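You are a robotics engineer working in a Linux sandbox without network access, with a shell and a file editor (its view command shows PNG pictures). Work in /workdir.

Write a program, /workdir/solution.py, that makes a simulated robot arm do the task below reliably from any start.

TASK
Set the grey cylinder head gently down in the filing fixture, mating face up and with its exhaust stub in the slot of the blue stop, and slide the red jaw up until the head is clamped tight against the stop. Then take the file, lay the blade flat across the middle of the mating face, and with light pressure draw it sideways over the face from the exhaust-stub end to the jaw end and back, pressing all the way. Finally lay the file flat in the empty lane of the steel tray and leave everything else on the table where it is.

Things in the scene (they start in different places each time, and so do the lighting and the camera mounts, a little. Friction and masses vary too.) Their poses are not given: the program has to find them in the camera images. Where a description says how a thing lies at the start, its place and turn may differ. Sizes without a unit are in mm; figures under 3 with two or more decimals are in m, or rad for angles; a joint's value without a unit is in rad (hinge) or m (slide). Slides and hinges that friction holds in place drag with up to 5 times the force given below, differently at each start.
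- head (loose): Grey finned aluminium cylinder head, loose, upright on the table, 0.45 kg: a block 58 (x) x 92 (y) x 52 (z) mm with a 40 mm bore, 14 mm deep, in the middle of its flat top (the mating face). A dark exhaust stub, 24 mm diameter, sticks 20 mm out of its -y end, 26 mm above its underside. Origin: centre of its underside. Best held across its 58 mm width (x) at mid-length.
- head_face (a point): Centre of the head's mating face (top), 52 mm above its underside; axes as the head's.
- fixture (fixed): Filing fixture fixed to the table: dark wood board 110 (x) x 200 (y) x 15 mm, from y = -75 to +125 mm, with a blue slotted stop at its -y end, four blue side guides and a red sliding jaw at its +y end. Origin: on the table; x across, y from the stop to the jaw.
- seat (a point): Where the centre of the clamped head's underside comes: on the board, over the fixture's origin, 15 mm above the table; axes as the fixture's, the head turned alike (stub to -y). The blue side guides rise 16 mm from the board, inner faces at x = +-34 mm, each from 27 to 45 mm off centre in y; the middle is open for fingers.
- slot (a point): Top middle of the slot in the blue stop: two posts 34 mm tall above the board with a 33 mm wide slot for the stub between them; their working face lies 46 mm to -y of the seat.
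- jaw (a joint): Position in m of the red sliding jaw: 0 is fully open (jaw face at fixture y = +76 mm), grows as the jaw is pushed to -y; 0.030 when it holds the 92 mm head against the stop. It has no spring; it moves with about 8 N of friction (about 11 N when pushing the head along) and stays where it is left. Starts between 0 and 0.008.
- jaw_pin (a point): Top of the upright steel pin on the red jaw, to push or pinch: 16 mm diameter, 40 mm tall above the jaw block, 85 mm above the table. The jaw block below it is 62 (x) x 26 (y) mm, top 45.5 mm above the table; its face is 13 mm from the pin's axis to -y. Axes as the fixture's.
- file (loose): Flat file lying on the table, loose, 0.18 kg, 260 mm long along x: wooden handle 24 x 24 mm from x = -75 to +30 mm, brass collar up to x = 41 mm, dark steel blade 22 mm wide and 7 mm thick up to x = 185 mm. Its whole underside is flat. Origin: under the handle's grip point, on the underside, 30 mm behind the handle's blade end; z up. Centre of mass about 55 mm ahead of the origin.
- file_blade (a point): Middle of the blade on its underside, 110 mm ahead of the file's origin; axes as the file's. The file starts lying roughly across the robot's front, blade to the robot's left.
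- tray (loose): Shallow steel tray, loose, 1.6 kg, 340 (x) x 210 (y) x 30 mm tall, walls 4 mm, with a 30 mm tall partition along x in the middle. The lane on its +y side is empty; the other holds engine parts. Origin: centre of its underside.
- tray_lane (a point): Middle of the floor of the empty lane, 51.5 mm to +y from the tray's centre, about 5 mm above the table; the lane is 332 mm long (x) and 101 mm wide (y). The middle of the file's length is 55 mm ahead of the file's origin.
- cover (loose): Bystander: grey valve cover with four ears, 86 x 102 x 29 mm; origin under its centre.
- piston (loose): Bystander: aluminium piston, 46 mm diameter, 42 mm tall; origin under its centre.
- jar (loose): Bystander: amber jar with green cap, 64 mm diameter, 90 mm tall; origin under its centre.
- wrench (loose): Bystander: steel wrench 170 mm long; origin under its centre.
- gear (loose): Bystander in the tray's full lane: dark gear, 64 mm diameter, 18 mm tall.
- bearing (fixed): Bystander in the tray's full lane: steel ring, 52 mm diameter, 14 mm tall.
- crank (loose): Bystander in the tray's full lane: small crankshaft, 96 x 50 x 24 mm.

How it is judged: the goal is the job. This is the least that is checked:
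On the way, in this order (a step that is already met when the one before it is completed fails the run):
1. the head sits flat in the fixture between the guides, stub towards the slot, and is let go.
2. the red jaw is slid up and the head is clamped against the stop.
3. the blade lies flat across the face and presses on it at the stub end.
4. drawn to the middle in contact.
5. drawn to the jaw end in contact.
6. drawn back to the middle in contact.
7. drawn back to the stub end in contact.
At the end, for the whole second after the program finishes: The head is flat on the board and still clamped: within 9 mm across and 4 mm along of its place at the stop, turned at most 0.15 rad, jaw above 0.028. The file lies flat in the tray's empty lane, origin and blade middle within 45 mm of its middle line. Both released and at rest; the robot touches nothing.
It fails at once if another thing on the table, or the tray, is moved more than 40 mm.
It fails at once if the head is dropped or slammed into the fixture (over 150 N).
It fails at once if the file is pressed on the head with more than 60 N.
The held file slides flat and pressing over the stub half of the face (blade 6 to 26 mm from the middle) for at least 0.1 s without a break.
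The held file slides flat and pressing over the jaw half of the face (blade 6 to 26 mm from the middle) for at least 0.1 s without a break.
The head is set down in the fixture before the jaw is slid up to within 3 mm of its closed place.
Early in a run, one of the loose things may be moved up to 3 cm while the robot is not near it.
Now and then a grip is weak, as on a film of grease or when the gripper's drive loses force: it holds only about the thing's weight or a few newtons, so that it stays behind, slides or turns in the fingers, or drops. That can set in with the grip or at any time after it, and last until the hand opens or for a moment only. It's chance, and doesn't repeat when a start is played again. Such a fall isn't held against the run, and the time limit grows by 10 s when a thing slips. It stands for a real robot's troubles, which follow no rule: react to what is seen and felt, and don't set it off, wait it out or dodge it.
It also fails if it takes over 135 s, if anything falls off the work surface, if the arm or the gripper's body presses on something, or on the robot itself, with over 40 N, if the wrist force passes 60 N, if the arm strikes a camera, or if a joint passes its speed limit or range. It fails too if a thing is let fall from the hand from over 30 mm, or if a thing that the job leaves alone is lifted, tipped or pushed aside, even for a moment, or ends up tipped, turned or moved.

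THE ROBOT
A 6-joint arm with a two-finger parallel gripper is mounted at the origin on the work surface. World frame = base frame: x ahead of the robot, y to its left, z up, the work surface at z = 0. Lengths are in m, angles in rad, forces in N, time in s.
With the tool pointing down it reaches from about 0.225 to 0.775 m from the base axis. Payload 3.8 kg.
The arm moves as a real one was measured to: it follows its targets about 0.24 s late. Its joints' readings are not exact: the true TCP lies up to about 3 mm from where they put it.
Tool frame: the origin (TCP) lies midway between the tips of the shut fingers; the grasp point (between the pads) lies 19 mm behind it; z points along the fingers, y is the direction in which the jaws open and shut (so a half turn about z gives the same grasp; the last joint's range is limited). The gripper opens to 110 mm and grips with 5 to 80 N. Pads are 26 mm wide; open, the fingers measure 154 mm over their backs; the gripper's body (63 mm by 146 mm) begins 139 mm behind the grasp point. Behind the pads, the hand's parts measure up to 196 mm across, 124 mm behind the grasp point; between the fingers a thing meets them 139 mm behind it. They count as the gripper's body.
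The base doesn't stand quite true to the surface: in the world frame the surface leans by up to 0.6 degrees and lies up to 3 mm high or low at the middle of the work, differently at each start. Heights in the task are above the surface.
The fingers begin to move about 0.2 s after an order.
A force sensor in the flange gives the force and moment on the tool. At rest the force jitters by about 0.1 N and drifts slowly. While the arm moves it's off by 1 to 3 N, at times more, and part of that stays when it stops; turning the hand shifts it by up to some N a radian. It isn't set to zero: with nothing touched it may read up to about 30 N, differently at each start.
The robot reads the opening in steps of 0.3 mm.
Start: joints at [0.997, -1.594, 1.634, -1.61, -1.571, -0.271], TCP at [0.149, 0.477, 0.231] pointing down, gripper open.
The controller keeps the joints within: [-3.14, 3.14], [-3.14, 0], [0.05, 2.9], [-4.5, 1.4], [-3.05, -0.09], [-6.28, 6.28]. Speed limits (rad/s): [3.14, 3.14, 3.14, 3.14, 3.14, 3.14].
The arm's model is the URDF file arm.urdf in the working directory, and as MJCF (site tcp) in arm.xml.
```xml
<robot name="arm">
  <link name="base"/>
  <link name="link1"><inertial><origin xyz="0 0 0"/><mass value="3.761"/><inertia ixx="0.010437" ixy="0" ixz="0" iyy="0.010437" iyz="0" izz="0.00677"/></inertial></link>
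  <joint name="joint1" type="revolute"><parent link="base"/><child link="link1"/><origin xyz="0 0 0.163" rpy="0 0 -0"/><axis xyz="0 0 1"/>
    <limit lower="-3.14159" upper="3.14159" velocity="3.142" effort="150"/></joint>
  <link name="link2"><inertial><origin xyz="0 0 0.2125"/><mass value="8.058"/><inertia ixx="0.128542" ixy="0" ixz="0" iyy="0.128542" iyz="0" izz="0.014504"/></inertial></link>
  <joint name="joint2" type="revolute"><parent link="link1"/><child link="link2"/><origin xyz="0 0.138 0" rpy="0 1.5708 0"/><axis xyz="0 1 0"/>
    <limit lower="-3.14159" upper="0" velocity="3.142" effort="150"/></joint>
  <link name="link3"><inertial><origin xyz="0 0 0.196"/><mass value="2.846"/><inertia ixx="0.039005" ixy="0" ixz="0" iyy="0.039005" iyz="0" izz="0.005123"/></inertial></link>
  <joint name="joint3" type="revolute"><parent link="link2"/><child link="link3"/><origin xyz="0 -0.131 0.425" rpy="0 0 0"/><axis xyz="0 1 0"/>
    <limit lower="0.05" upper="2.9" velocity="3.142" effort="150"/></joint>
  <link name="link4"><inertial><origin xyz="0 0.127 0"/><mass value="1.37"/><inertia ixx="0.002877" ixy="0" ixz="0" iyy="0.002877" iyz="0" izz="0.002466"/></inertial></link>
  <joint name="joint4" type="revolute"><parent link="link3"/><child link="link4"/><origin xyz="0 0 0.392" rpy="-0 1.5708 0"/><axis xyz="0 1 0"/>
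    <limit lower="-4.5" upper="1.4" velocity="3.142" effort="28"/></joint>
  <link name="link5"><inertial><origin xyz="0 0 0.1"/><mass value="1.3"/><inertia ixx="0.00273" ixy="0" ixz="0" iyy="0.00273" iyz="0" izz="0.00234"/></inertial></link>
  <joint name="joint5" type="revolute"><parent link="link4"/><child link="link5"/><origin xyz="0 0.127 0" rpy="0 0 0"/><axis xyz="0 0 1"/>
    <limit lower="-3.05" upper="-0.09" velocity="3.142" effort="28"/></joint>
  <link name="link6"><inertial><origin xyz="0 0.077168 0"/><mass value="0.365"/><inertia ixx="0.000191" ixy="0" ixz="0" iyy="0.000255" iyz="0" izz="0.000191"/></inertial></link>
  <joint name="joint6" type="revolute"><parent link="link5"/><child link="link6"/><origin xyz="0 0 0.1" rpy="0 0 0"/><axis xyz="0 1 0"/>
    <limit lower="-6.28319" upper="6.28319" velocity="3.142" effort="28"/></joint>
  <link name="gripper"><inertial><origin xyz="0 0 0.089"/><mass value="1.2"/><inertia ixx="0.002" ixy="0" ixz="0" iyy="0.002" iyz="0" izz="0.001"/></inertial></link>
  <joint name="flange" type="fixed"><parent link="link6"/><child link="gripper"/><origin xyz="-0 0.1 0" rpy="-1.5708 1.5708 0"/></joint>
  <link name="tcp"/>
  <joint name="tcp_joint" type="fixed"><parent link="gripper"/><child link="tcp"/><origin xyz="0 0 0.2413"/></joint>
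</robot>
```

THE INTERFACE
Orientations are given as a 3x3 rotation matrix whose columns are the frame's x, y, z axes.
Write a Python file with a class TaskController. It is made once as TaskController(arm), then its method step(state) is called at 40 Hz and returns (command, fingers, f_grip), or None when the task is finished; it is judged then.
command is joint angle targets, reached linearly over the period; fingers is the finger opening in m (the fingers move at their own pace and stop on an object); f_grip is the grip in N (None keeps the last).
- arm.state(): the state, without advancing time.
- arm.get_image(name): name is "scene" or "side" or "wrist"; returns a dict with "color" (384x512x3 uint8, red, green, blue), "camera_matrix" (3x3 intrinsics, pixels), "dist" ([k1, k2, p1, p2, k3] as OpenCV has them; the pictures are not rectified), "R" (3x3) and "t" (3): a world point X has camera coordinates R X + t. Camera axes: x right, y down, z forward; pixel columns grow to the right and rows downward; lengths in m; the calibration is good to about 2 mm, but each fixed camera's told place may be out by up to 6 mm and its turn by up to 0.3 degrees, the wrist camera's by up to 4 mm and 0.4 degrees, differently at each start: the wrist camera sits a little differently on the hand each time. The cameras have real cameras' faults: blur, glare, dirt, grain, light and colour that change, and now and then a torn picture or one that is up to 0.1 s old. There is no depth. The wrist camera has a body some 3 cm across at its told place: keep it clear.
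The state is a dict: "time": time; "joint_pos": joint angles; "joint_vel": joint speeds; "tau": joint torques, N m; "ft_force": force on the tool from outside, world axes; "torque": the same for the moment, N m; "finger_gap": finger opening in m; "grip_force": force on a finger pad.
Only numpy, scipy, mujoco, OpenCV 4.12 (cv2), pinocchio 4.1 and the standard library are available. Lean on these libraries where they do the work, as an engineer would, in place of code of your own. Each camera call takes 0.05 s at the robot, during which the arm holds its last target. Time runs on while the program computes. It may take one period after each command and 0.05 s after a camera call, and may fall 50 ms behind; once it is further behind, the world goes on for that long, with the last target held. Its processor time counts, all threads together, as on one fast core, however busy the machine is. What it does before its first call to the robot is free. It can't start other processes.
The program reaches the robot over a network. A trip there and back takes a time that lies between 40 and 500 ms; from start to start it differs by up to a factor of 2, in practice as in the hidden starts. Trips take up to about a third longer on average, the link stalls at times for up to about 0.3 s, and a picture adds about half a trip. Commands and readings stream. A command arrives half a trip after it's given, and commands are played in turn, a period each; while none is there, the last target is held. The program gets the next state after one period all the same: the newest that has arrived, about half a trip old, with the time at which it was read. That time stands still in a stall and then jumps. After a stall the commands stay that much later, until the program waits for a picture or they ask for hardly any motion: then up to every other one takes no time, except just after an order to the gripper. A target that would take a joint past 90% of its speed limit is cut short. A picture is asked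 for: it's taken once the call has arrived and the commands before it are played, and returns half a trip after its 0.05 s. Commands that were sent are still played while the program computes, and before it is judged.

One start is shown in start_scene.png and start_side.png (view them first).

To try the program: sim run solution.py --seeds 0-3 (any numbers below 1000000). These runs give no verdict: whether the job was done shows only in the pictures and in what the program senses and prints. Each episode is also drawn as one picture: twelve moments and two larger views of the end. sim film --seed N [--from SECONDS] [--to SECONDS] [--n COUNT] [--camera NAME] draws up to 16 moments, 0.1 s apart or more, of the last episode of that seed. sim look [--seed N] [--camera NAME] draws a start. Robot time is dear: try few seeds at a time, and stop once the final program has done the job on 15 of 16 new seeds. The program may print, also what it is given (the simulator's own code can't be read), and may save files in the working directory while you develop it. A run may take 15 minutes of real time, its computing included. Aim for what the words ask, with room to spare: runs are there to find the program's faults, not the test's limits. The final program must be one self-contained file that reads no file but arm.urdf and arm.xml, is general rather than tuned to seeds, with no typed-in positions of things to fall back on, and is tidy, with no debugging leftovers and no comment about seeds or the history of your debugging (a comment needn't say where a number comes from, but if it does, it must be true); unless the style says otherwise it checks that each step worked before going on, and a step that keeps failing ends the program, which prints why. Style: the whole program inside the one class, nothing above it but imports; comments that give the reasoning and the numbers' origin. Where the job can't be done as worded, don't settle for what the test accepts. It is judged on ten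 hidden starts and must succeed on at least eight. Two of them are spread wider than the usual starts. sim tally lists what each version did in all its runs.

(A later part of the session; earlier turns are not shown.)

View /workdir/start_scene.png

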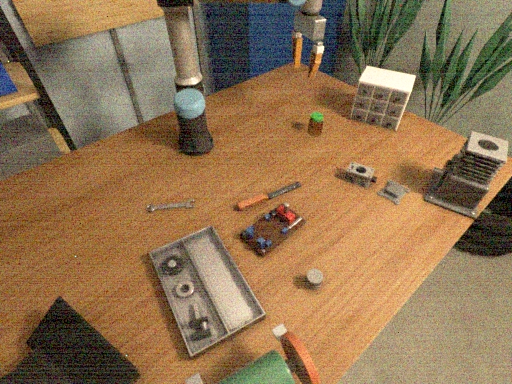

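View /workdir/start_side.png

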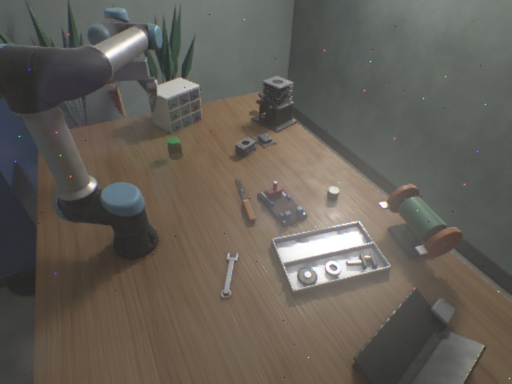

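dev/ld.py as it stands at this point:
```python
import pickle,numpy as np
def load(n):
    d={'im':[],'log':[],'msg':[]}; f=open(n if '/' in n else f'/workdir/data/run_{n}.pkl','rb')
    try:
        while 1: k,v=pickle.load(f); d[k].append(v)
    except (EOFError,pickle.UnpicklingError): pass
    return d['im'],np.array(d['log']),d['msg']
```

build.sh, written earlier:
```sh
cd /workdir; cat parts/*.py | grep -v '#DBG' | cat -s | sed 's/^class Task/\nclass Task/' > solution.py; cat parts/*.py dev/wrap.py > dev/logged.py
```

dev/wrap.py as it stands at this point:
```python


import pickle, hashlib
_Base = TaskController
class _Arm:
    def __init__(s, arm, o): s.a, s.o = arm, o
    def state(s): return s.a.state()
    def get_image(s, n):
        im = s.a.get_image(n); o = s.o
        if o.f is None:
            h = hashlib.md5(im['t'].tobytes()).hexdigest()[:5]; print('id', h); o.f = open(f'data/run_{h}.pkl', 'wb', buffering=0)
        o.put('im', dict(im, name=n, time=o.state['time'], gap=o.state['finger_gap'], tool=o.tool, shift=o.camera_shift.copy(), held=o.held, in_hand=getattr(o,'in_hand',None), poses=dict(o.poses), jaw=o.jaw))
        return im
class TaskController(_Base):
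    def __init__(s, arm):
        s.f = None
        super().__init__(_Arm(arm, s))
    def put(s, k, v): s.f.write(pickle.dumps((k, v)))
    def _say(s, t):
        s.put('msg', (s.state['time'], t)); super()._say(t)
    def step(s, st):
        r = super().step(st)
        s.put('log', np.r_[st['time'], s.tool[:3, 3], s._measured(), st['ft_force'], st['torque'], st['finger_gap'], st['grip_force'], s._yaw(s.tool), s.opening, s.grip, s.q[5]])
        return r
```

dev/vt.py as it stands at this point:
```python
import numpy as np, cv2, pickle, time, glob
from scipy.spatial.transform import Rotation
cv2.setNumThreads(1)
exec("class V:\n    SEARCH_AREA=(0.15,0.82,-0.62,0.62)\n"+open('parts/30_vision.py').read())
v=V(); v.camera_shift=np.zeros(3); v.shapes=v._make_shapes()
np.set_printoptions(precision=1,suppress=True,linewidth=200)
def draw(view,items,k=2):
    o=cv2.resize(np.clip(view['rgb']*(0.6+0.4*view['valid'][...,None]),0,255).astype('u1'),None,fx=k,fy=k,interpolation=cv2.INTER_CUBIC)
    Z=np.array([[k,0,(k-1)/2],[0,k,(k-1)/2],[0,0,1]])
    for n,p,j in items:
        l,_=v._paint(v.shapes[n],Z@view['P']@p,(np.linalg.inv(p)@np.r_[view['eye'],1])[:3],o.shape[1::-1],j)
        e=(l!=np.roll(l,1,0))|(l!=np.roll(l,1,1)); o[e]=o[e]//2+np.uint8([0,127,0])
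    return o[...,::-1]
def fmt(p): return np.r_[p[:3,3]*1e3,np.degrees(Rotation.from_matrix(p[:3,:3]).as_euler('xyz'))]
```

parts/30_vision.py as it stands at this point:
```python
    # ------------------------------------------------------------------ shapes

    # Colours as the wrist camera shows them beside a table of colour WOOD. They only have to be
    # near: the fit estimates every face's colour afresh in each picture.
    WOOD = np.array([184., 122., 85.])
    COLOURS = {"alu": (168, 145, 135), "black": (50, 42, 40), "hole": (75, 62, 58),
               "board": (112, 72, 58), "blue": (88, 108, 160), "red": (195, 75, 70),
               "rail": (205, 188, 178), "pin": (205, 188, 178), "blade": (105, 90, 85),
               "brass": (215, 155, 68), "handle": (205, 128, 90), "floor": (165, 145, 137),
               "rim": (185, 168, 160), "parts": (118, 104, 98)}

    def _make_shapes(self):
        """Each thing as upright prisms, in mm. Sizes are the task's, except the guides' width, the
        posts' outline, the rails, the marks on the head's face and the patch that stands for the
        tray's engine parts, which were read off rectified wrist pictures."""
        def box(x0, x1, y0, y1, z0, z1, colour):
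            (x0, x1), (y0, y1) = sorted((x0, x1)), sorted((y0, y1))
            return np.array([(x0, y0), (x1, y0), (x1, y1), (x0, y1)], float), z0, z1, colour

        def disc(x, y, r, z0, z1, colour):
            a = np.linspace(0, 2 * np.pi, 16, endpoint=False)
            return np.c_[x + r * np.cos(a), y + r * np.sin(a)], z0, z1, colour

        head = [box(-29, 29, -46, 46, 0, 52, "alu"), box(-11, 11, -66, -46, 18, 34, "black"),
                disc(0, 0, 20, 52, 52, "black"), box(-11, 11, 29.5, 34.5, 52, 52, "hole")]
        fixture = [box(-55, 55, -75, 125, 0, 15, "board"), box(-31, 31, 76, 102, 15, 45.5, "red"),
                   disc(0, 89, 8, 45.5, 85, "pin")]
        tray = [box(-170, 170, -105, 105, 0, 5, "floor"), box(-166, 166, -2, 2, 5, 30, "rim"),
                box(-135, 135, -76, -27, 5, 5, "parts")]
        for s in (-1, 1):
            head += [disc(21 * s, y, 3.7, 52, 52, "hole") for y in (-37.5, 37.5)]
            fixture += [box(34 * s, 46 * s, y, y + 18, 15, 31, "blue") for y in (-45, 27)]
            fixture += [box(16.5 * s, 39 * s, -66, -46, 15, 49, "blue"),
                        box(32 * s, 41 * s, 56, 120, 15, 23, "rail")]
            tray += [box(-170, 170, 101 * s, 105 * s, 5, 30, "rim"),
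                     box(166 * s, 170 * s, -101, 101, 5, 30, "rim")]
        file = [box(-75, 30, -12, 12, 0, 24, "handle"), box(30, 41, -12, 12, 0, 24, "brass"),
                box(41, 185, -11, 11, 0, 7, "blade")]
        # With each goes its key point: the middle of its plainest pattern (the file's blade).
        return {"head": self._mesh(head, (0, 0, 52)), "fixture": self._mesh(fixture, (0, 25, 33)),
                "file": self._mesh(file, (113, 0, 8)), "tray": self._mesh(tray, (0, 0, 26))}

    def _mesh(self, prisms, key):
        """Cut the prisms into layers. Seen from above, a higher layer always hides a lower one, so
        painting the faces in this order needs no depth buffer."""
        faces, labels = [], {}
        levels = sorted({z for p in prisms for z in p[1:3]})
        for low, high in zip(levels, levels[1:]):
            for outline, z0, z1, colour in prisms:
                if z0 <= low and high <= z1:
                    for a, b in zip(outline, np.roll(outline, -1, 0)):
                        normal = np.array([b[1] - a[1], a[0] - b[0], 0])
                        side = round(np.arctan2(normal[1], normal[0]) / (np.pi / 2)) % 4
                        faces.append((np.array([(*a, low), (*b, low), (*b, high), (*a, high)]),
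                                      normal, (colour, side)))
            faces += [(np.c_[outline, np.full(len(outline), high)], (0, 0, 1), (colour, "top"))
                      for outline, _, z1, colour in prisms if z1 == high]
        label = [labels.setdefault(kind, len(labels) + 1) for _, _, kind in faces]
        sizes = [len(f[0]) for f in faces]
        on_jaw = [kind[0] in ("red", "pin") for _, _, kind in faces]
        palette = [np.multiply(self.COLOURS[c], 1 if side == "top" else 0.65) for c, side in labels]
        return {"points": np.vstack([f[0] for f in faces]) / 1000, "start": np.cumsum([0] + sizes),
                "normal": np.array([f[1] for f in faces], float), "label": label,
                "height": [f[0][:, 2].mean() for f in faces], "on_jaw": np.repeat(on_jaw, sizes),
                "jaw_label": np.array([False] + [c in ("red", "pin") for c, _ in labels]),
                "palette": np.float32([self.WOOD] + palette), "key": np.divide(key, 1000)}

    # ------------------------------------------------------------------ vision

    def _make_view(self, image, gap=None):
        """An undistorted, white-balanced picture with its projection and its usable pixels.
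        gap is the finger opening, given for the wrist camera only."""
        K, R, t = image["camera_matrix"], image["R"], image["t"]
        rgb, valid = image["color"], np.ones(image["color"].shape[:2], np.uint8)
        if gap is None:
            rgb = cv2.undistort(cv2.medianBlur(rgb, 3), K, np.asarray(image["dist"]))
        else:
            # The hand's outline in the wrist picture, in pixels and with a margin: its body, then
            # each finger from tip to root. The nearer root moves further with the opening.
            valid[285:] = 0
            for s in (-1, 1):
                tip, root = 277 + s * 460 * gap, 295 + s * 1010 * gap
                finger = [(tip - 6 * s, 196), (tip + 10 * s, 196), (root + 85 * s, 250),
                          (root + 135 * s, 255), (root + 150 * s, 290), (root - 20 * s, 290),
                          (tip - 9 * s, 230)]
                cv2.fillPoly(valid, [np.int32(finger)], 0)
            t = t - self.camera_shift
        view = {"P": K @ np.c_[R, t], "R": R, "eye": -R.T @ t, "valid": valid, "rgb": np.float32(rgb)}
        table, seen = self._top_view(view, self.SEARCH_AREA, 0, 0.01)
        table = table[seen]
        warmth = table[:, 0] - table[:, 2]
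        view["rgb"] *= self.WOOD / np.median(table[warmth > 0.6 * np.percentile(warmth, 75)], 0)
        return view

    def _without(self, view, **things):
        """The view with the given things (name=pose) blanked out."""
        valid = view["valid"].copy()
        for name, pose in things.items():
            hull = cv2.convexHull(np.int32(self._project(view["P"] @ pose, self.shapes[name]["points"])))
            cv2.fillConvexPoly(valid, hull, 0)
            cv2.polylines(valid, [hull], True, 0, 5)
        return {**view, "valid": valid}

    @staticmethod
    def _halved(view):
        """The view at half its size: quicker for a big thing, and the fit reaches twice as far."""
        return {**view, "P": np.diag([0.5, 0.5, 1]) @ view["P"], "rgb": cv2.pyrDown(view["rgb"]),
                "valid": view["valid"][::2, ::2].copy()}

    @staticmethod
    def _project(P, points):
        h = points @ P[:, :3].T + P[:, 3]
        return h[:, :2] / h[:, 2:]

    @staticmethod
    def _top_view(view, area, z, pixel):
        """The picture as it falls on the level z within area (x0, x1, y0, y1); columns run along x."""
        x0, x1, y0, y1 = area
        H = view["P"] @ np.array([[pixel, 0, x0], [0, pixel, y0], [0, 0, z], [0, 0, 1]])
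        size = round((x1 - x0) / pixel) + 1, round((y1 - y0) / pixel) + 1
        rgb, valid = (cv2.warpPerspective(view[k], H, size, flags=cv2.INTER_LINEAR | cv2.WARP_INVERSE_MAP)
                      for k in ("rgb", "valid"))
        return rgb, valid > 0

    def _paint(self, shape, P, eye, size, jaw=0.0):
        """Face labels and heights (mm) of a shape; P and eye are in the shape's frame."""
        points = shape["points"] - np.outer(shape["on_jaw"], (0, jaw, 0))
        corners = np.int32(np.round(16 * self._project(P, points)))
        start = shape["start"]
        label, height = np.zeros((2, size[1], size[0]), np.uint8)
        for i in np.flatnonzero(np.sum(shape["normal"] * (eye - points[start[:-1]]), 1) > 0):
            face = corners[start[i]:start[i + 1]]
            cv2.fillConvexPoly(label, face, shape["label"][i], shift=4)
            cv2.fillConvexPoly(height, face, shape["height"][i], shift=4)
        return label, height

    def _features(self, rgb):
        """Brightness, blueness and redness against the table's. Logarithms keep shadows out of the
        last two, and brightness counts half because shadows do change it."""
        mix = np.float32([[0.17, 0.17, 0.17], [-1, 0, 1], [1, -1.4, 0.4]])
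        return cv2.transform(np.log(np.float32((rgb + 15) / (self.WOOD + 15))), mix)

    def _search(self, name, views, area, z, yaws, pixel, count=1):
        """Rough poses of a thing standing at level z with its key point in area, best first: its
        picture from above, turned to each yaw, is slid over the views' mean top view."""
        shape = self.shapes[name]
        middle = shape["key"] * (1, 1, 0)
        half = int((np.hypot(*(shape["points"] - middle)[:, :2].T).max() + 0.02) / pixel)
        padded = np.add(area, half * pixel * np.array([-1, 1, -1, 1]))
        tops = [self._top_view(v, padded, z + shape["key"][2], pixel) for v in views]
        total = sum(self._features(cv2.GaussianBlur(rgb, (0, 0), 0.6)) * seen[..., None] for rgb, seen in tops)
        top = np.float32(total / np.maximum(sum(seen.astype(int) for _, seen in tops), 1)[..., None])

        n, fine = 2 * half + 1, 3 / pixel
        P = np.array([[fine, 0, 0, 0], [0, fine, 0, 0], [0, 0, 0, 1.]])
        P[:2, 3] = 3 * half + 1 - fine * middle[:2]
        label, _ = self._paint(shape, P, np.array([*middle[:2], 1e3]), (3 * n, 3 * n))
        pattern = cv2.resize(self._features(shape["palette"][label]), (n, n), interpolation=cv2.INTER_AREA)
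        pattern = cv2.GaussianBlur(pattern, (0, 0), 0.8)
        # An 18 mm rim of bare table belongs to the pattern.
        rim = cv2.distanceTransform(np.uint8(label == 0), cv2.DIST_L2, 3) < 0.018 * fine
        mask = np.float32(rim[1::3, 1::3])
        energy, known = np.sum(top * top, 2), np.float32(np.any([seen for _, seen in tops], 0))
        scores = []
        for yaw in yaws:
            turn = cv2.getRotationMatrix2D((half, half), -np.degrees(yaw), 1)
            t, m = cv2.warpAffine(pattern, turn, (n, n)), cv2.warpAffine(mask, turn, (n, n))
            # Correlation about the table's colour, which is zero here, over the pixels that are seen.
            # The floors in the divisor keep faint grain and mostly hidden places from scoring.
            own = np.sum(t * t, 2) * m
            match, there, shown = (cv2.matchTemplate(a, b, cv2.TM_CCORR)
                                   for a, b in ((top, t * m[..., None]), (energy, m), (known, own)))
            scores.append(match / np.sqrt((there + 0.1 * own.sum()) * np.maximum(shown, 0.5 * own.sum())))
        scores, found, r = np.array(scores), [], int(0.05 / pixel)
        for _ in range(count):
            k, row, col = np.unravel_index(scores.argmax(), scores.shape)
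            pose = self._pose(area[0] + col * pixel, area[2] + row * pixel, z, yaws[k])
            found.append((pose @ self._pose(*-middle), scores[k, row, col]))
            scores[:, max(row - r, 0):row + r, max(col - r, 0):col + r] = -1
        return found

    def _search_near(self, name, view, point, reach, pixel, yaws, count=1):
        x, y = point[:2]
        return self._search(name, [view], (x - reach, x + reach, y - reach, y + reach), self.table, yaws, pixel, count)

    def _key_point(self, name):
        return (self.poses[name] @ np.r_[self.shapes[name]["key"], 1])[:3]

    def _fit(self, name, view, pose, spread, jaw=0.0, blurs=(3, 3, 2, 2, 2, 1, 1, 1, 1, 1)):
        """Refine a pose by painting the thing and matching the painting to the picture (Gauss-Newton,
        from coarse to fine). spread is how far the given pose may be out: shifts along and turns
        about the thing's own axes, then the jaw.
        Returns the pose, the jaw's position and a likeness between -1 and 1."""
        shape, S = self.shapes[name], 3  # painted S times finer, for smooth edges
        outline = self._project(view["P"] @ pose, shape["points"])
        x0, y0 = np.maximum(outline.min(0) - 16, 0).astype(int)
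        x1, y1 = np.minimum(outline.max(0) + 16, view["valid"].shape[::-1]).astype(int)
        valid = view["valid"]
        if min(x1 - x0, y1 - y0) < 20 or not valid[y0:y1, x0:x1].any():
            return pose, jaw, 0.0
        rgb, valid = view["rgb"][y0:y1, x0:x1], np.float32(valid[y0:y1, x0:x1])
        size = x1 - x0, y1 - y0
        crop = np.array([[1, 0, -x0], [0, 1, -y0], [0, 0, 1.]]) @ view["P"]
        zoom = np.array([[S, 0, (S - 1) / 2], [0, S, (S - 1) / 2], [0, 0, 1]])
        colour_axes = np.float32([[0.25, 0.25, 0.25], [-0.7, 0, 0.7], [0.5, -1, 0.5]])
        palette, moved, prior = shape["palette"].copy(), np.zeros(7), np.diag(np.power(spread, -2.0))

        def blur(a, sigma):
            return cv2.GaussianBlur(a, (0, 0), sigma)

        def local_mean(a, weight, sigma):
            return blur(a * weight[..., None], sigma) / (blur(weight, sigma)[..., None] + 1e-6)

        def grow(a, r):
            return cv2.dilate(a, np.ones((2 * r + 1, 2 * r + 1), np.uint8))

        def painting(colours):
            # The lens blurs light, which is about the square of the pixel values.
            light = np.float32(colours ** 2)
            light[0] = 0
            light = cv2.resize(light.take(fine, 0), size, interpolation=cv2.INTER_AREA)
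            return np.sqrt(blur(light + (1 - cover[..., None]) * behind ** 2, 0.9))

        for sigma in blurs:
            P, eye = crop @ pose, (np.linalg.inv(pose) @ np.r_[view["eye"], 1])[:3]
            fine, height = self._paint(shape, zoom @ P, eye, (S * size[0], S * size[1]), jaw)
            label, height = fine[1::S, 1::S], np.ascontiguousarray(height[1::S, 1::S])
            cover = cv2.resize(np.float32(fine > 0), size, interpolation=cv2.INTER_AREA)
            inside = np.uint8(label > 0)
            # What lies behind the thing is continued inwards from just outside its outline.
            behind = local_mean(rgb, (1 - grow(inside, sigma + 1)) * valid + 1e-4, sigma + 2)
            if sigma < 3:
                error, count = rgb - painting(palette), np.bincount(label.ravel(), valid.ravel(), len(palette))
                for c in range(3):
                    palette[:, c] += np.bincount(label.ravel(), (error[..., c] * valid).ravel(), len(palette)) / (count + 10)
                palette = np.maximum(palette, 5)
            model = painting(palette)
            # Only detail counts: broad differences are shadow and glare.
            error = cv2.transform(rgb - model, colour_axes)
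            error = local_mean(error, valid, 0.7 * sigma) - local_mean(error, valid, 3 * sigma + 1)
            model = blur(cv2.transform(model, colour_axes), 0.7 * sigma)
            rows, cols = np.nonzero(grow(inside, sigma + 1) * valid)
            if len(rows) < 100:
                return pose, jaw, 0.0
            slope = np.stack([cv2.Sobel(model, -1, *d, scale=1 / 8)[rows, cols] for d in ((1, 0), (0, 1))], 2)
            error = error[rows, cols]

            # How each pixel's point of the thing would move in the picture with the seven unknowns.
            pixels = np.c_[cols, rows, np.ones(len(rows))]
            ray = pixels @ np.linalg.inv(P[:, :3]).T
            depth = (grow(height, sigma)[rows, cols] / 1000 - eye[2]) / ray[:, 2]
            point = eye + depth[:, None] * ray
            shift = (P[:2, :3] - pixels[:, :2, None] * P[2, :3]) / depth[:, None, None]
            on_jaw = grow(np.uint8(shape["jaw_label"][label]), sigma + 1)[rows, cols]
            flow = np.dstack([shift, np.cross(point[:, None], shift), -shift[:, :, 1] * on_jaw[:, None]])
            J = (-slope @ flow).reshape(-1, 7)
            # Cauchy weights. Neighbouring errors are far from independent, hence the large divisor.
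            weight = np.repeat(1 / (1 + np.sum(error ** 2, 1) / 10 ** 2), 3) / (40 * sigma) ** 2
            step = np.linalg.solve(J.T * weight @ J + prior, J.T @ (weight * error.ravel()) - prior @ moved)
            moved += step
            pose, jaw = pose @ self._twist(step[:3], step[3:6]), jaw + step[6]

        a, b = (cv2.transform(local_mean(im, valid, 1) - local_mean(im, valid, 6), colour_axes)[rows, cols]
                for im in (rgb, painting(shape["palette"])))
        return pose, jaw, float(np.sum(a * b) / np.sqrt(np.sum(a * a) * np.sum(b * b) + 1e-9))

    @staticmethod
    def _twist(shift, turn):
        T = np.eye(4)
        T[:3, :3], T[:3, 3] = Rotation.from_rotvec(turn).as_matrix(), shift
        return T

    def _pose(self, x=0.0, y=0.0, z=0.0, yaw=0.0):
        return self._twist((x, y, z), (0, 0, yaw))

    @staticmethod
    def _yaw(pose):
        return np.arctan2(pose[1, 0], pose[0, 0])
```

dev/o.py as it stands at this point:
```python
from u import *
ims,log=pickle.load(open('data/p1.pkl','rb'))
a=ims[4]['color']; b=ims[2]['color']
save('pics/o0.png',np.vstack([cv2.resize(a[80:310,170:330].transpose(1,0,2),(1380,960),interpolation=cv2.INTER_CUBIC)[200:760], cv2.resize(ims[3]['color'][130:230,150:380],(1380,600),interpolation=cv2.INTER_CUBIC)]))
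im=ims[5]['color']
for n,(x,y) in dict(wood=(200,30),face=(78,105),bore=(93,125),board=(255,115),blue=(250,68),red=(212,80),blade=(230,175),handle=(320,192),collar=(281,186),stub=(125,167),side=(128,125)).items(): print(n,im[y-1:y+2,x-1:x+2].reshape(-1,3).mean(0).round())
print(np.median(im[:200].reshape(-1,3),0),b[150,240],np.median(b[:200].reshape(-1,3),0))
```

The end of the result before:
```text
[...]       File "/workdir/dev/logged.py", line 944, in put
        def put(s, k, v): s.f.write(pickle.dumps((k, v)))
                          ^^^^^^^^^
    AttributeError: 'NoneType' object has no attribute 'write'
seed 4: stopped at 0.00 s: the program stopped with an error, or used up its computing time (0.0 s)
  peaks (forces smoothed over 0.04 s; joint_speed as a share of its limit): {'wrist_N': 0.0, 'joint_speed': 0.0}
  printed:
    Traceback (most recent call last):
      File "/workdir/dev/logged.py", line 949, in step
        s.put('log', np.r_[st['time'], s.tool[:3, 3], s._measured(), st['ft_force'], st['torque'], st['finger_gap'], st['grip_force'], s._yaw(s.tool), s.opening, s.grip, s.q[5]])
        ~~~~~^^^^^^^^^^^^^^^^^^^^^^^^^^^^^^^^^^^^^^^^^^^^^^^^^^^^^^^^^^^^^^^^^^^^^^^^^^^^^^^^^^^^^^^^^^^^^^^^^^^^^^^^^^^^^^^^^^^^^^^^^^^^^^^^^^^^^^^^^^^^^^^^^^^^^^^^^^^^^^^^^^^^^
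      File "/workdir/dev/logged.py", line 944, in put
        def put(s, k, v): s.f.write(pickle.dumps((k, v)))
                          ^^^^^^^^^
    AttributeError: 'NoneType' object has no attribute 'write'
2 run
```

```bash
cd /workdir; sed -i 's/    def put(s, k, v): s.f.write/    def put(s, k, v): s.f and s.f.write/' dev/wrap.py; sh dev/build.sh;  sim run dev/logged.py --seeds 3-5
```

```text
seed 3: ran (85.71 s, 2.28 s of it while the program computed)
  peaks (forces smoothed over 0.04 s; joint_speed as a share of its limit): {'wrist_N': 30.09, 'joint_speed': 0.77}
  printed:
    id 0db6b
       0.0 s  fixture 0.78
       0.0 s  tray 0.88
       0.0 s  lanes [12.4 56.1]
       0.0 s  head [0.76 0.32 0.   0.18 0.27 0.1 ]
       0.0 s  done: find the things
       4.8 s  fixture [675.5, -80.1, -0.7, 0.2, -0.2, 1.2] jaw 0.0003 0.84
       8.7 s  fixture [673.5, -79.1, 0.2, -0.1, -0.2, 0.8] jaw 0.0010 0.83
       8.7 s  done: measure the fixture
      11.8 s  head [402.5, 361.9, -0.6, 0.0, -0.0, -54.4] [0.93, 0.76]
      17.0 s  in hand [0.3, -0.2, 0.0, 1.3, -0.0, -0.1] 0.87
      21.3 s  in hand [0.3, -0.4, 0.6, 0.7, 0.1, 0.0] 0.75
      27.7 s  head in fixture [-0.2, 5.0, 17.5, 0.0, 0.3, 0.2] 0.85 fixture [0.2, 0.0, 0.4, -0.1, -0.1, -0.1] jaw 0.0009 0.82
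      27.7 s  done: seat the head
      36.8 s  the jaw dragged with 13 N and was pushed up with 24 N
      36.8 s  left 0.0004
      39.7 s  head in fixture [0.3, -0.3, 17.7, -0.2, 0.1, 0.4] 0.92 fixture [-0.6, 0.6, 0.3, 0.2, -0.1, -0.2] jaw 0.0300 0.87
      39.7 s  done: clamp the head
      39.7 s  file [472.6, 272.3, 5.7, -0.1, -0.1, -94.8] [0.56, 0.57, 0.86, 0.34, 0.62, 0.53, 0.35, 0.3]
      44.5 s  file [461.0, 264.7, 5.1, 0.0, -0.1, -93.1] [0.72, 0.81]
      53.4 s  try 1 to file the face failed: the fingers closed to 1 mm on the file
      54.8 s  file [461.5, 264.5, 4.9, 0.0, -0.1, -93.2] [0.74, 0.83]
      63.2 s  try 2 to file the face failed: the fingers closed to 2 mm on the file
      64.6 s  file [461.7, 264.5, 4.5, 0.0, -0.1, -93.3] [0.76, 0.84]
      73.2 s  try 3 to file the face failed: the fingers closed to 1 mm on the file
      74.7 s  file [461.8, 264.5, 4.8, 0.0, -0.1, -93.3] [0.75, 0.83]
      83.1 s  try 4 to file the face failed: the fingers closed to 2 mm on the file
      83.8 s  giving up: could not file the face
seed 4: stopped at 135.01 s: out of time (135.01 s, 9.93 s of it while the program computed)
  peaks (forces smoothed over 0.04 s; joint_speed as a share of its limit): {'wrist_N': 27.86, 'joint_speed': 0.76}
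  printed:
    id ee619
       0.0 s  fixture 0.77
       0.0 s  tray 0.92
       0.0 s  lanes [55.3  5.8]
       0.0 s  head [0.85 0.42 0.09 0.13 0.48 0.23]
       0.0 s  done: find the things
       3.7 s  fixture [601.7, 115.4, -3.1, 0.2, -0.0, -10.1] jaw 0.0043 0.86
       7.5 s  fixture [599.5, 115.0, -1.9, -0.1, -0.1, -10.6] jaw 0.0052 0.82
       7.5 s  done: measure the fixture
       9.9 s  head [375.1, 459.5, -0.8, 0.0, 0.0, 46.2] [0.95, 0.86]
      14.0 s  in hand [0.1, 0.6, -0.0, 0.1, 0.0, 0.0] 0.81
      17.8 s  in hand [0.4, -0.0, 0.9, -0.2, 0.0, 0.3] 0.81
      23.4 s  head in fixture [0.7, 6.3, 17.8, 0.1, 0.3, 0.2] 0.89 fixture [0.2, 0.1, 0.0, -0.1, -0.0, -0.2] jaw 0.0048 0.84
      23.4 s  done: seat the head
      31.9 s  the jaw dragged with 14 N and was pushed up with 25 N
      31.9 s  left 0.0007
      34.4 s  head in fixture [0.7, -0.5, 17.5, -0.0, 0.2, 0.2] 0.91 fixture [0.2, 0.1, 0.3, -0.0, -0.0, -0.2] jaw 0.0302 0.84
      34.4 s  done: clamp the head
      34.4 s  file [437.9, -51.9, -1.5, 0.1, -0.0, 98.3] [0.71, 0.66, 0.29, -0.03, 0.36, 0.26, 0.45, 0.38]
      38.0 s  file [435.9, -54.4, -2.5, 0.0, -0.0, 97.2] [0.66, 0.8]
      43.7 s  in hand [0.7, 0.1, -1.4, -0.0, 2.0, -0.5] 0.78
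      48.8 s  in hand [-0.8, 0.5, -1.5, 0.0, 0.8, -0.5] 0.61
      51.9 s  touch 0.0003
      55.9 s  flat: pitch 0.003 z -0.0017 ahead -0.014 F 6.1
      63.9 s  drawn there and back with 5.5 to 6.8 N
      64.2 s  done: file the face
      64.8 s  in hand [-0.8, 0.5, -1.4, 0.0, 0.9, -0.4] 0.61
      67.4 s  tray [580.0, -220.0, 0.0, 0.0, 0.0, 30.0] [583.6, -221.9, -4.9, 0.0, 0.0, 31.9] 0.57
      68.1 s  in hand [1.0, 0.5, -0.2, 0.0, -0.3, -0.2] 0.71
      73.0 s  touch -0.0006
      75.0 s  file [527.5, -145.1, 2.5, -0.0, 0.0, 33.2] [0.25, 0.21]
      77.5 s  file [450.5, -424.9, 3.4, 0.0, 0.0, 32.2] [0.22, 0.32, 0.46, 0.28, 0.33, 0.23, 0.36, 0.21]
      79.8 s  file [342.3, -269.2, 4.0, -0.0, -0.0, 31.9] [0.59, 0.36, 0.53, 0.34, 0.77, 0.4, 0.46, 0.21]
      82.4 s  file [340.3, -246.7, 0.9, 0.0, 0.0, 18.1] [0.29, 0.32]
      85.5 s  file [534.4, -1.0, 1.7, 0.0, 0.0, 40.9] [0.16, 0.02, 0.33, 0.26, 0.23, 0.12, 0.21, 0.29]
      88.7 s  file [454.5, -421.7, 1.8, 0.0, 0.0, 31.5] [0.43, 0.26, 0.43, 0.16, 0.47, 0.45, 0.28, 0.15]
      88.7 s  try 1 to put the file away failed: the file is nowhere to be seen lying upright
      91.4 s  file [340.1, -246.7, 0.9, 0.0, 0.0, 18.2] [0.28, 0.31]
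      93.9 s  file [453.5, -425.1, 3.5, 0.0, 0.0, 32.1] [0.45, 0.27, 0.46, 0.43, 0.46, 0.26, 0.2, 0.36]
      96.4 s  file [341.9, -269.4, 4.1, -0.0, -0.0, 32.0] [0.59, 0.37, 0.53, 0.36, 0.75, 0.43, 0.41, 0.2]
      99.0 s  file [344.4, -243.8, -0.3, -0.0, 0.1, 18.1] [0.25, 0.32]
     102.2 s  file [534.2, -1.0, 1.7, 0.0, 0.0, 40.9] [0.25, 0.14, 0.33, 0.26, 0.23, 0.18, 0.22, 0.3]
     105.4 s  file [454.2, -421.7, 1.7, 0.0, 0.0, 31.4] [0.43, 0.26, 0.43, 0.15, 0.47, 0.43, 0.27, 0.15]
     105.4 s  try 2 to put the file away failed: the file is nowhere to be seen lying upright
     108.0 s  file [344.7, -244.0, -0.3, -0.0, 0.1, 18.3] [0.25, 0.32]
     110.5 s  file [452.9, -425.3, 3.6, 0.0, 0.0, 32.0] [0.45, 0.27, 0.47, 0.48, 0.46, 0.25, 0.21, 0.38]
     113.1 s  file [341.7, -269.7, 4.2, -0.0, -0.0, 32.0] [0.59, 0.37, 0.53, 0.36, 0.75, 0.43, 0.42, 0.21]
     115.7 s  file [344.1, -243.8, -0.3, -0.0, 0.1, 18.0] [0.26, 0.31]
     118.8 s  file [534.2, -1.1, 1.9, 0.0, 0.0, 40.9] [0.25, 0.14, 0.33, 0.25, 0.23, 0.18, 0.22, 0.3]
     122.1 s  file [454.5, -422.1, 1.6, 0.0, 0.0, 31.6] [0.43, 0.26, 0.44, 0.15, 0.27, 0.16, 0.48, 0.45]
     122.1 s  try 3 to put the file away failed: the file is nowhere to be seen lying upright
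     124.7 s  file [344.3, -244.0, -0.2, -0.0, 0.1, 18.1] [0.26, 0.31]
     127.2 s  file [189.3, -404.1, 2.7, 0.0, 0.0, 30.5] [0.46, 0.27, 0.45, 0.47, 0.45, 0.26, 0.21, 0.38]
     129.7 s  file [341.6, -269.6, 4.1, -0.0, -0.0, 31.9] [0.59, 0.37, 0.53, 0.36, 0.75, 0.42, 0.41, 0.2]
     132.3 s  file [344.2, -244.0, -0.2, -0.0, 0.1, 18.1] [0.26, 0.32]
seed 5: ran (45.6 s, 1.4 s of it while the program computed)
  peaks (forces smoothed over 0.04 s; joint_speed as a share of its limit): {'wrist_N': 31.13, 'joint_speed': 0.77}
  printed:
    id ca8a8
       0.0 s  fixture 0.80
       0.0 s  tray 0.92
       0.0 s  lanes [38.1  5.2]
       0.0 s  head [0.83 0.22 0.05 0.26 0.32 0.11]
       0.0 s  done: find the things
       4.7 s  fixture [675.5, 25.4, -1.8, 0.2, -0.1, -5.9] jaw 0.0013 0.82
       8.8 s  fixture [669.7, 21.1, -0.5, -0.1, -0.0, -6.1] jaw 0.0017 0.83
       8.8 s  done: measure the fixture
      11.6 s  head [596.3, 255.7, 0.3, -0.1, -0.1, 131.8] [0.95, 0.79]
      16.8 s  in hand [-1.0, 0.4, 0.4, 0.1, -0.1, 0.0] 0.90
      21.0 s  in hand [-1.0, -0.2, -0.3, 0.0, 0.0, 0.0] 0.76
      28.0 s  head in fixture [0.6, 4.7, 14.6, -0.0, -0.0, -0.3] 0.85 fixture [-0.1, 0.5, -0.3, 0.1, -0.0, 0.3] jaw 0.0022 0.84
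      28.0 s  done: seat the head
      39.9 s  the jaw dragged with 13 N and was pushed up with 24 N
      39.9 s  left -0.0003
      42.7 s  head in fixture [0.2, -1.8, 13.1, -0.0, 0.2, 0.1] 0.89 fixture [0.1, 0.5, 1.6, 0.0, 0.1, -0.2] jaw 0.0319 0.79
      42.7 s  done: clamp the head
      42.7 s  file [993.5, -245.1, -3.1, -0.0, -0.0, 91.8] [0.58, -0.06, 0.56, 0.02, 0.4, 0.24, 0.3, 0.23]
      42.7 s  try 1 to file the face failed: the arm cannot reach [ 0.868 -0.104  0.115]
      42.7 s  try 2 to file the face failed: the arm cannot reach [ 0.868 -0.104  0.115]
      42.7 s  try 3 to file the face failed: the arm cannot reach [ 0.868 -0.104  0.115]
      42.7 s  try 4 to file the face failed: the arm cannot reach [ 0.868 -0.104  0.115]
      42.7 s  giving up: could not file the face
seed 3 drawn, picture: /workdir/pics/film_26_3.png
seed 4 drawn, picture: /workdir/pics/film_26_4.png
seed 5 drawn, picture: /workdir/pics/film_26_5.png
3 run
```

```bash
cd /workdir; cat > dev/t7.py <<'E'
from vt import *
from ld import load
o=[]
for n,ts in (('0db6b',(39.7,44.5)),('ee619',(34.4,38,75,79.8)),('ca8a8',(4.7,8.8,42.7))):
    ims,L,_=load(n)
    for t in ts:
        im=min(ims,key=lambda i:abs(i['time']-t)); o.append(im['color'][:310,:,::-1])
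cv2.imwrite('pics/o1.png',np.vstack([np.hstack(o[i:i+3]) for i in range(0,9,3)]))
E
python dev/t7.py
```

View /workdir/pics/o1.png

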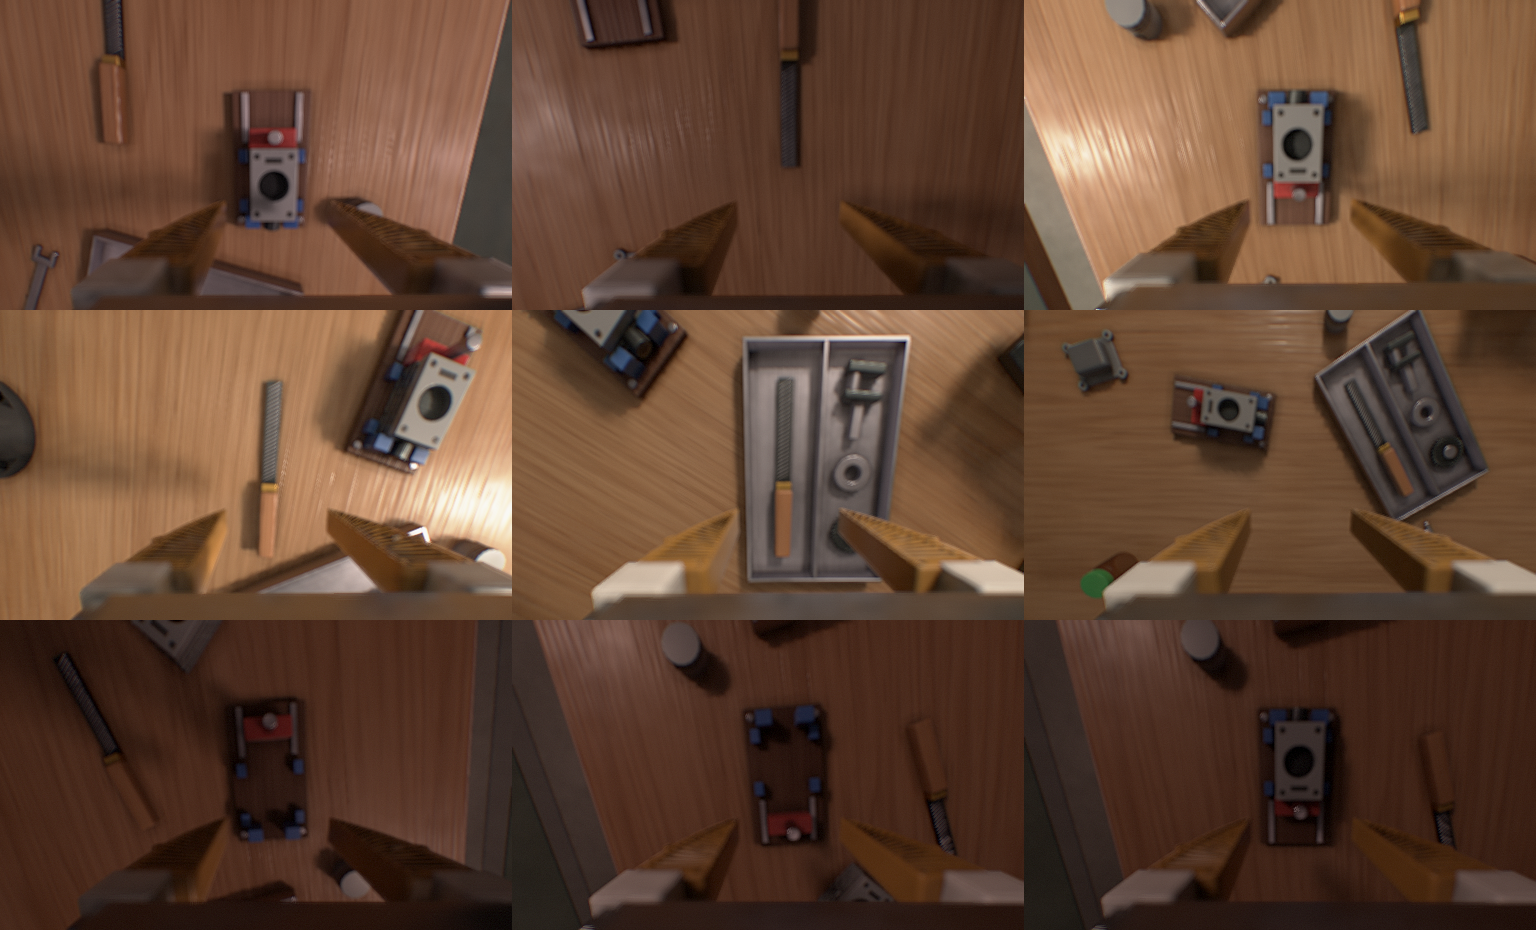

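```bash
cd /workdir; python - <<'E'
s=open('parts/30_vision.py').read()
s=s.replace('''    def _key_point(''','''    def _search_file(self, view, point, reach):
        """Rough poses of the file near point, best first. Its handle is the table's colour and its
        blade the tray's, so no one pattern suits every place it may lie. Its collar, though, is the
        only yellow spot with grey on one side and wood on the other."""
        pixel, corner = 0.002, point[:2] - reach - 0.16
        (x0, y0), (x1, y1) = corner, point[:2] + reach + 0.16
        rgb, seen = self._top_view(view, (x0, x1, y0, y1), self.table + 0.024, pixel)
        red, green, blue = np.log((cv2.GaussianBlur(rgb, (0, 0), 1.2) + 15) / (self.WOOD + 15)).transpose(2, 0, 1)
        seen = cv2.erode(np.uint8(seen), np.ones((5, 5), np.uint8))
        grey, yellow = (blue - red) * seen, cv2.GaussianBlur((1.9 * green - blue - 0.9 * red) * seen, (0, 0), 1.2)
        # Brass stands out from what is 2 cm around it; a broad tint does not.
        yellow -= np.maximum(cv2.GaussianBlur(yellow, (0, 0), 10), 0)
        peaks = np.argwhere((yellow == cv2.dilate(yellow, np.ones((15, 15), np.uint8))) & (yellow > 0.05))
        peaks = [p for p in peaks if np.abs(corner + pixel * p[::-1] - point[:2]).max() < reach]

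        yaws, finds = np.radians(range(0, 360, 3)), []
        for row, col in sorted(peaks, key=lambda p: -yellow[tuple(p)])[:12]:
            def along(start, stop):
                """For each yaw, the mean greyness between two distances from the spot; nan if hidden."""
                d = np.linspace(start, stop, 30) / pixel
                at = np.int32(row + np.outer(np.sin(yaws), d)), np.int32(col + np.outer(np.cos(yaws), d))
                count = seen[at].sum(1)
                return np.where(count > 8, grey[at].sum(1) / np.maximum(count, 1), np.nan)

            contrast = np.nan_to_num(along(0.012, 0.135) - np.abs(along(-0.100, -0.010)))
            k = ndimage.gaussian_filter1d(contrast, 1, mode="wrap").argmax()
            pose = self._pose(*(corner + pixel * np.array([col, row])), self.table, yaws[k]) @ self._pose(x=-0.0355)
            finds.append((pose, min(yellow[row, col], 0.2) * contrast[k]))
        return sorted(finds, key=lambda find: -find[1])

    def _key_point(''')
open('parts/30_vision.py','w').write(s)
E
sed -i 's/^from scipy.spatial/from scipy import ndimage\nfrom scipy.spatial/' parts/00_head.py dev/vt.py
cat > dev/t8.py <<'E'
from vt import *
from ld import load
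import sys
SP=(0.01, 0.01, 0.004, 0.005, 0.005, 0.2, 1e-6); v.table=0
np.set_printoptions(precision=0)
for n in sys.argv[1:]:
    if n=='p1': ims=[dict(i,gap=.11,held=None,shift=np.zeros(3)) for i in pickle.load(open('data/p1.pkl','rb'))[0][:11]]
    else: ims=load(n)[0]
    for im in ims:
        if im['name']!='wrist' or im['held'] or im['time']>90: continue
        v.camera_shift=im['shift']; w=v._make_view(im,im['gap']); t=time.process_time()
        f=v._search_file(w,w['eye'],.3); t=time.process_time()-t; s=''
        for p,sc in f[:2]:
            q,_,l=v._fit('file',w,p,SP); s+=f' | {sc:.3f} {fmt(p)[[0,1,5]]} {fmt(q)[[0,1,2,5]]} {l:.2f}'
        print(n,f"{im['time']:.0f} {t:.2f}",s)
E
python dev/t8.py p1 5faa3 0db6b ee619 ca8a8
```

```text
p1 3 0.04  | 0.083 [545. -48.  75.] [550. -51.  -1.  78.] 0.88
p1 5 0.03  | 0.089 [553. -53.  78.] [554. -52.   2.  79.] 0.87
p1 8 0.04  | 0.035 [ 583. -613.  -78.] [ 583. -615.   -1.  -78.] 0.00 | 0.028 [ 522. -637.  -54.] [ 522. -639.   -1.  -54.] -0.04
p1 10 0.03  | 0.086 [551. -51.  78.] [551. -50.   2.  78.] 0.80
p1 13 0.03  | 0.098 [528.  -5. -15.] [530.  -4.  -9. -15.] 0.20
p1 15 0.03  | 0.093 [549. -51.  75.] [552. -50.   2.  78.] 0.84
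p1 17 0.03  | 0.115 [529.  -2. -21.] [529.  -1.  -2. -24.] 0.18
p1 19 0.03 
p1 22 0.03 
p1 24 0.03 
p1 26 0.03  | 0.008 [519.  -6.   0.] [513. -10.  -2.   1.] 0.08
5faa3 4 0.03 
5faa3 8 0.03  | 0.069 [421. -76.  60.] [424. -76.   3.  63.] 0.77
5faa3 10 0.03 
5faa3 25 0.03  | 0.075 [424. -79.  60.] [426. -79.   4.  64.] 0.75
5faa3 37 0.03  | 0.074 [424. -79.  60.] [426. -79.   4.  64.] 0.74
5faa3 41 0.03  | 0.086 [405. -47.  -9.] [407. -48.  -2. -11.] 0.23
5faa3 77 0.03  | 0.092 [ 573. -289.    0.] [ 575. -294.    1.    8.] 0.78 | 0.048 [ 855. -474.   96.] [ 855. -474.    1.   96.] -0.02
0db6b 5 0.03  | 0.112 [462.  40.  84.] [458.  39.   3.  85.] 0.51
0db6b 9 0.03  | 0.023 [956.  62.  15.] [955.  65.  -1.  14.] -0.01 | 0.000 [ 949. -247.    0.] [ 948. -248.    0.   -1.] -0.01
0db6b 12 0.03  | 0.089 [443.  46.  87.] [447.  44.   1.  89.] 0.65 | 0.066 [ 327.  418. -162.] [ 326.  418.   -1. -162.] 0.10
0db6b 28 0.03  | 0.024 [954.   6.   3.] [953.   5.  -1.   4.] -0.00 | 0.024 [959.   6. -30.] [959.   6.  -1. -30.] 0.02
0db6b 40 0.03  | 0.096 [463.  41.  87.] [457.  40.   3.  87.] 0.62
0db6b 45 0.03  | 0.099 [447.  44.  84.] [449.  42.  -3.  87.] 0.83
0db6b 55 0.03  | 0.100 [446.  43.  84.] [450.  41.  -3.  87.] 0.84
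0db6b 65 0.03  | 0.102 [450.  43.  87.] [450.  41.  -3.  87.] 0.84
0db6b 75 0.03  | 0.100 [446.  43.  84.] [450.  41.  -3.  87.] 0.84
ee619 4 0.03 
ee619 7 0.03  | 0.000 [399. -29.  24.] [401. -30.  -1.  24.] -0.03
ee619 10 0.03  | 0.073 [174. 343.  33.] [176. 345.   5.  33.] 0.06 | 0.058 [ 295.  401. -159.] [ 296.  402.    1. -159.] 0.09
ee619 23 0.03  | 0.000 [401. -29.  24.] [403. -30.  -1.  25.] 0.01
ee619 34 0.03  | 0.000 [403. -29.  24.] [405. -31.  -1.  25.] 0.07
ee619 38 0.03  | 0.081 [431. -55.  96.] [435. -55.  -1.  97.] 0.81
ee619 75 0.03  | 0.094 [ 508. -204.   27.] [ 510. -208.    1.   31.] 0.84
ee619 77 0.03  | 0.101 [ 508. -204.   27.] [ 511. -208.    0.   32.] 0.91
ee619 80 0.03  | 0.100 [ 507. -203.   33.] [ 508. -208.    2.   32.] 0.77
ee619 82 0.03  | 0.052 [ 521. -161.  -60.] [ 524. -162.   -7.  -60.] 0.20
ee619 85 0.03  | 0.113 [ 305.  417. -147.] [ 306.  418.   -0. -143.] 0.09 | 0.030 [192. 391. -12.] [191. 388.  -1. -11.] 0.10
ee619 89 0.03  | 0.099 [ 509. -209.   27.] [ 511. -210.    0.   32.] 0.89
ca8a8 5 0.03  | 0.116 [474.  78. 102.] [469.  77.   2. 104.] 0.66
ca8a8 9 0.03  | 0.113 [469.  72.  99.] [462.  72.  -1. 103.] 0.54
ca8a8 12 0.03  | 0.008 [485.  91. 138.] [485.  88.  -2. 137.] 0.18
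ca8a8 28 0.03  | 0.110 [471.  77. 102.] [466.  75.   2. 104.] 0.67
ca8a8 43 0.03  | 0.123 [455.  74.  84.] [454.  74.  -1.  88.] 0.15 | 0.007 [475.  -2.  96.] [480.  -1.  -2.  99.] 0.11
```

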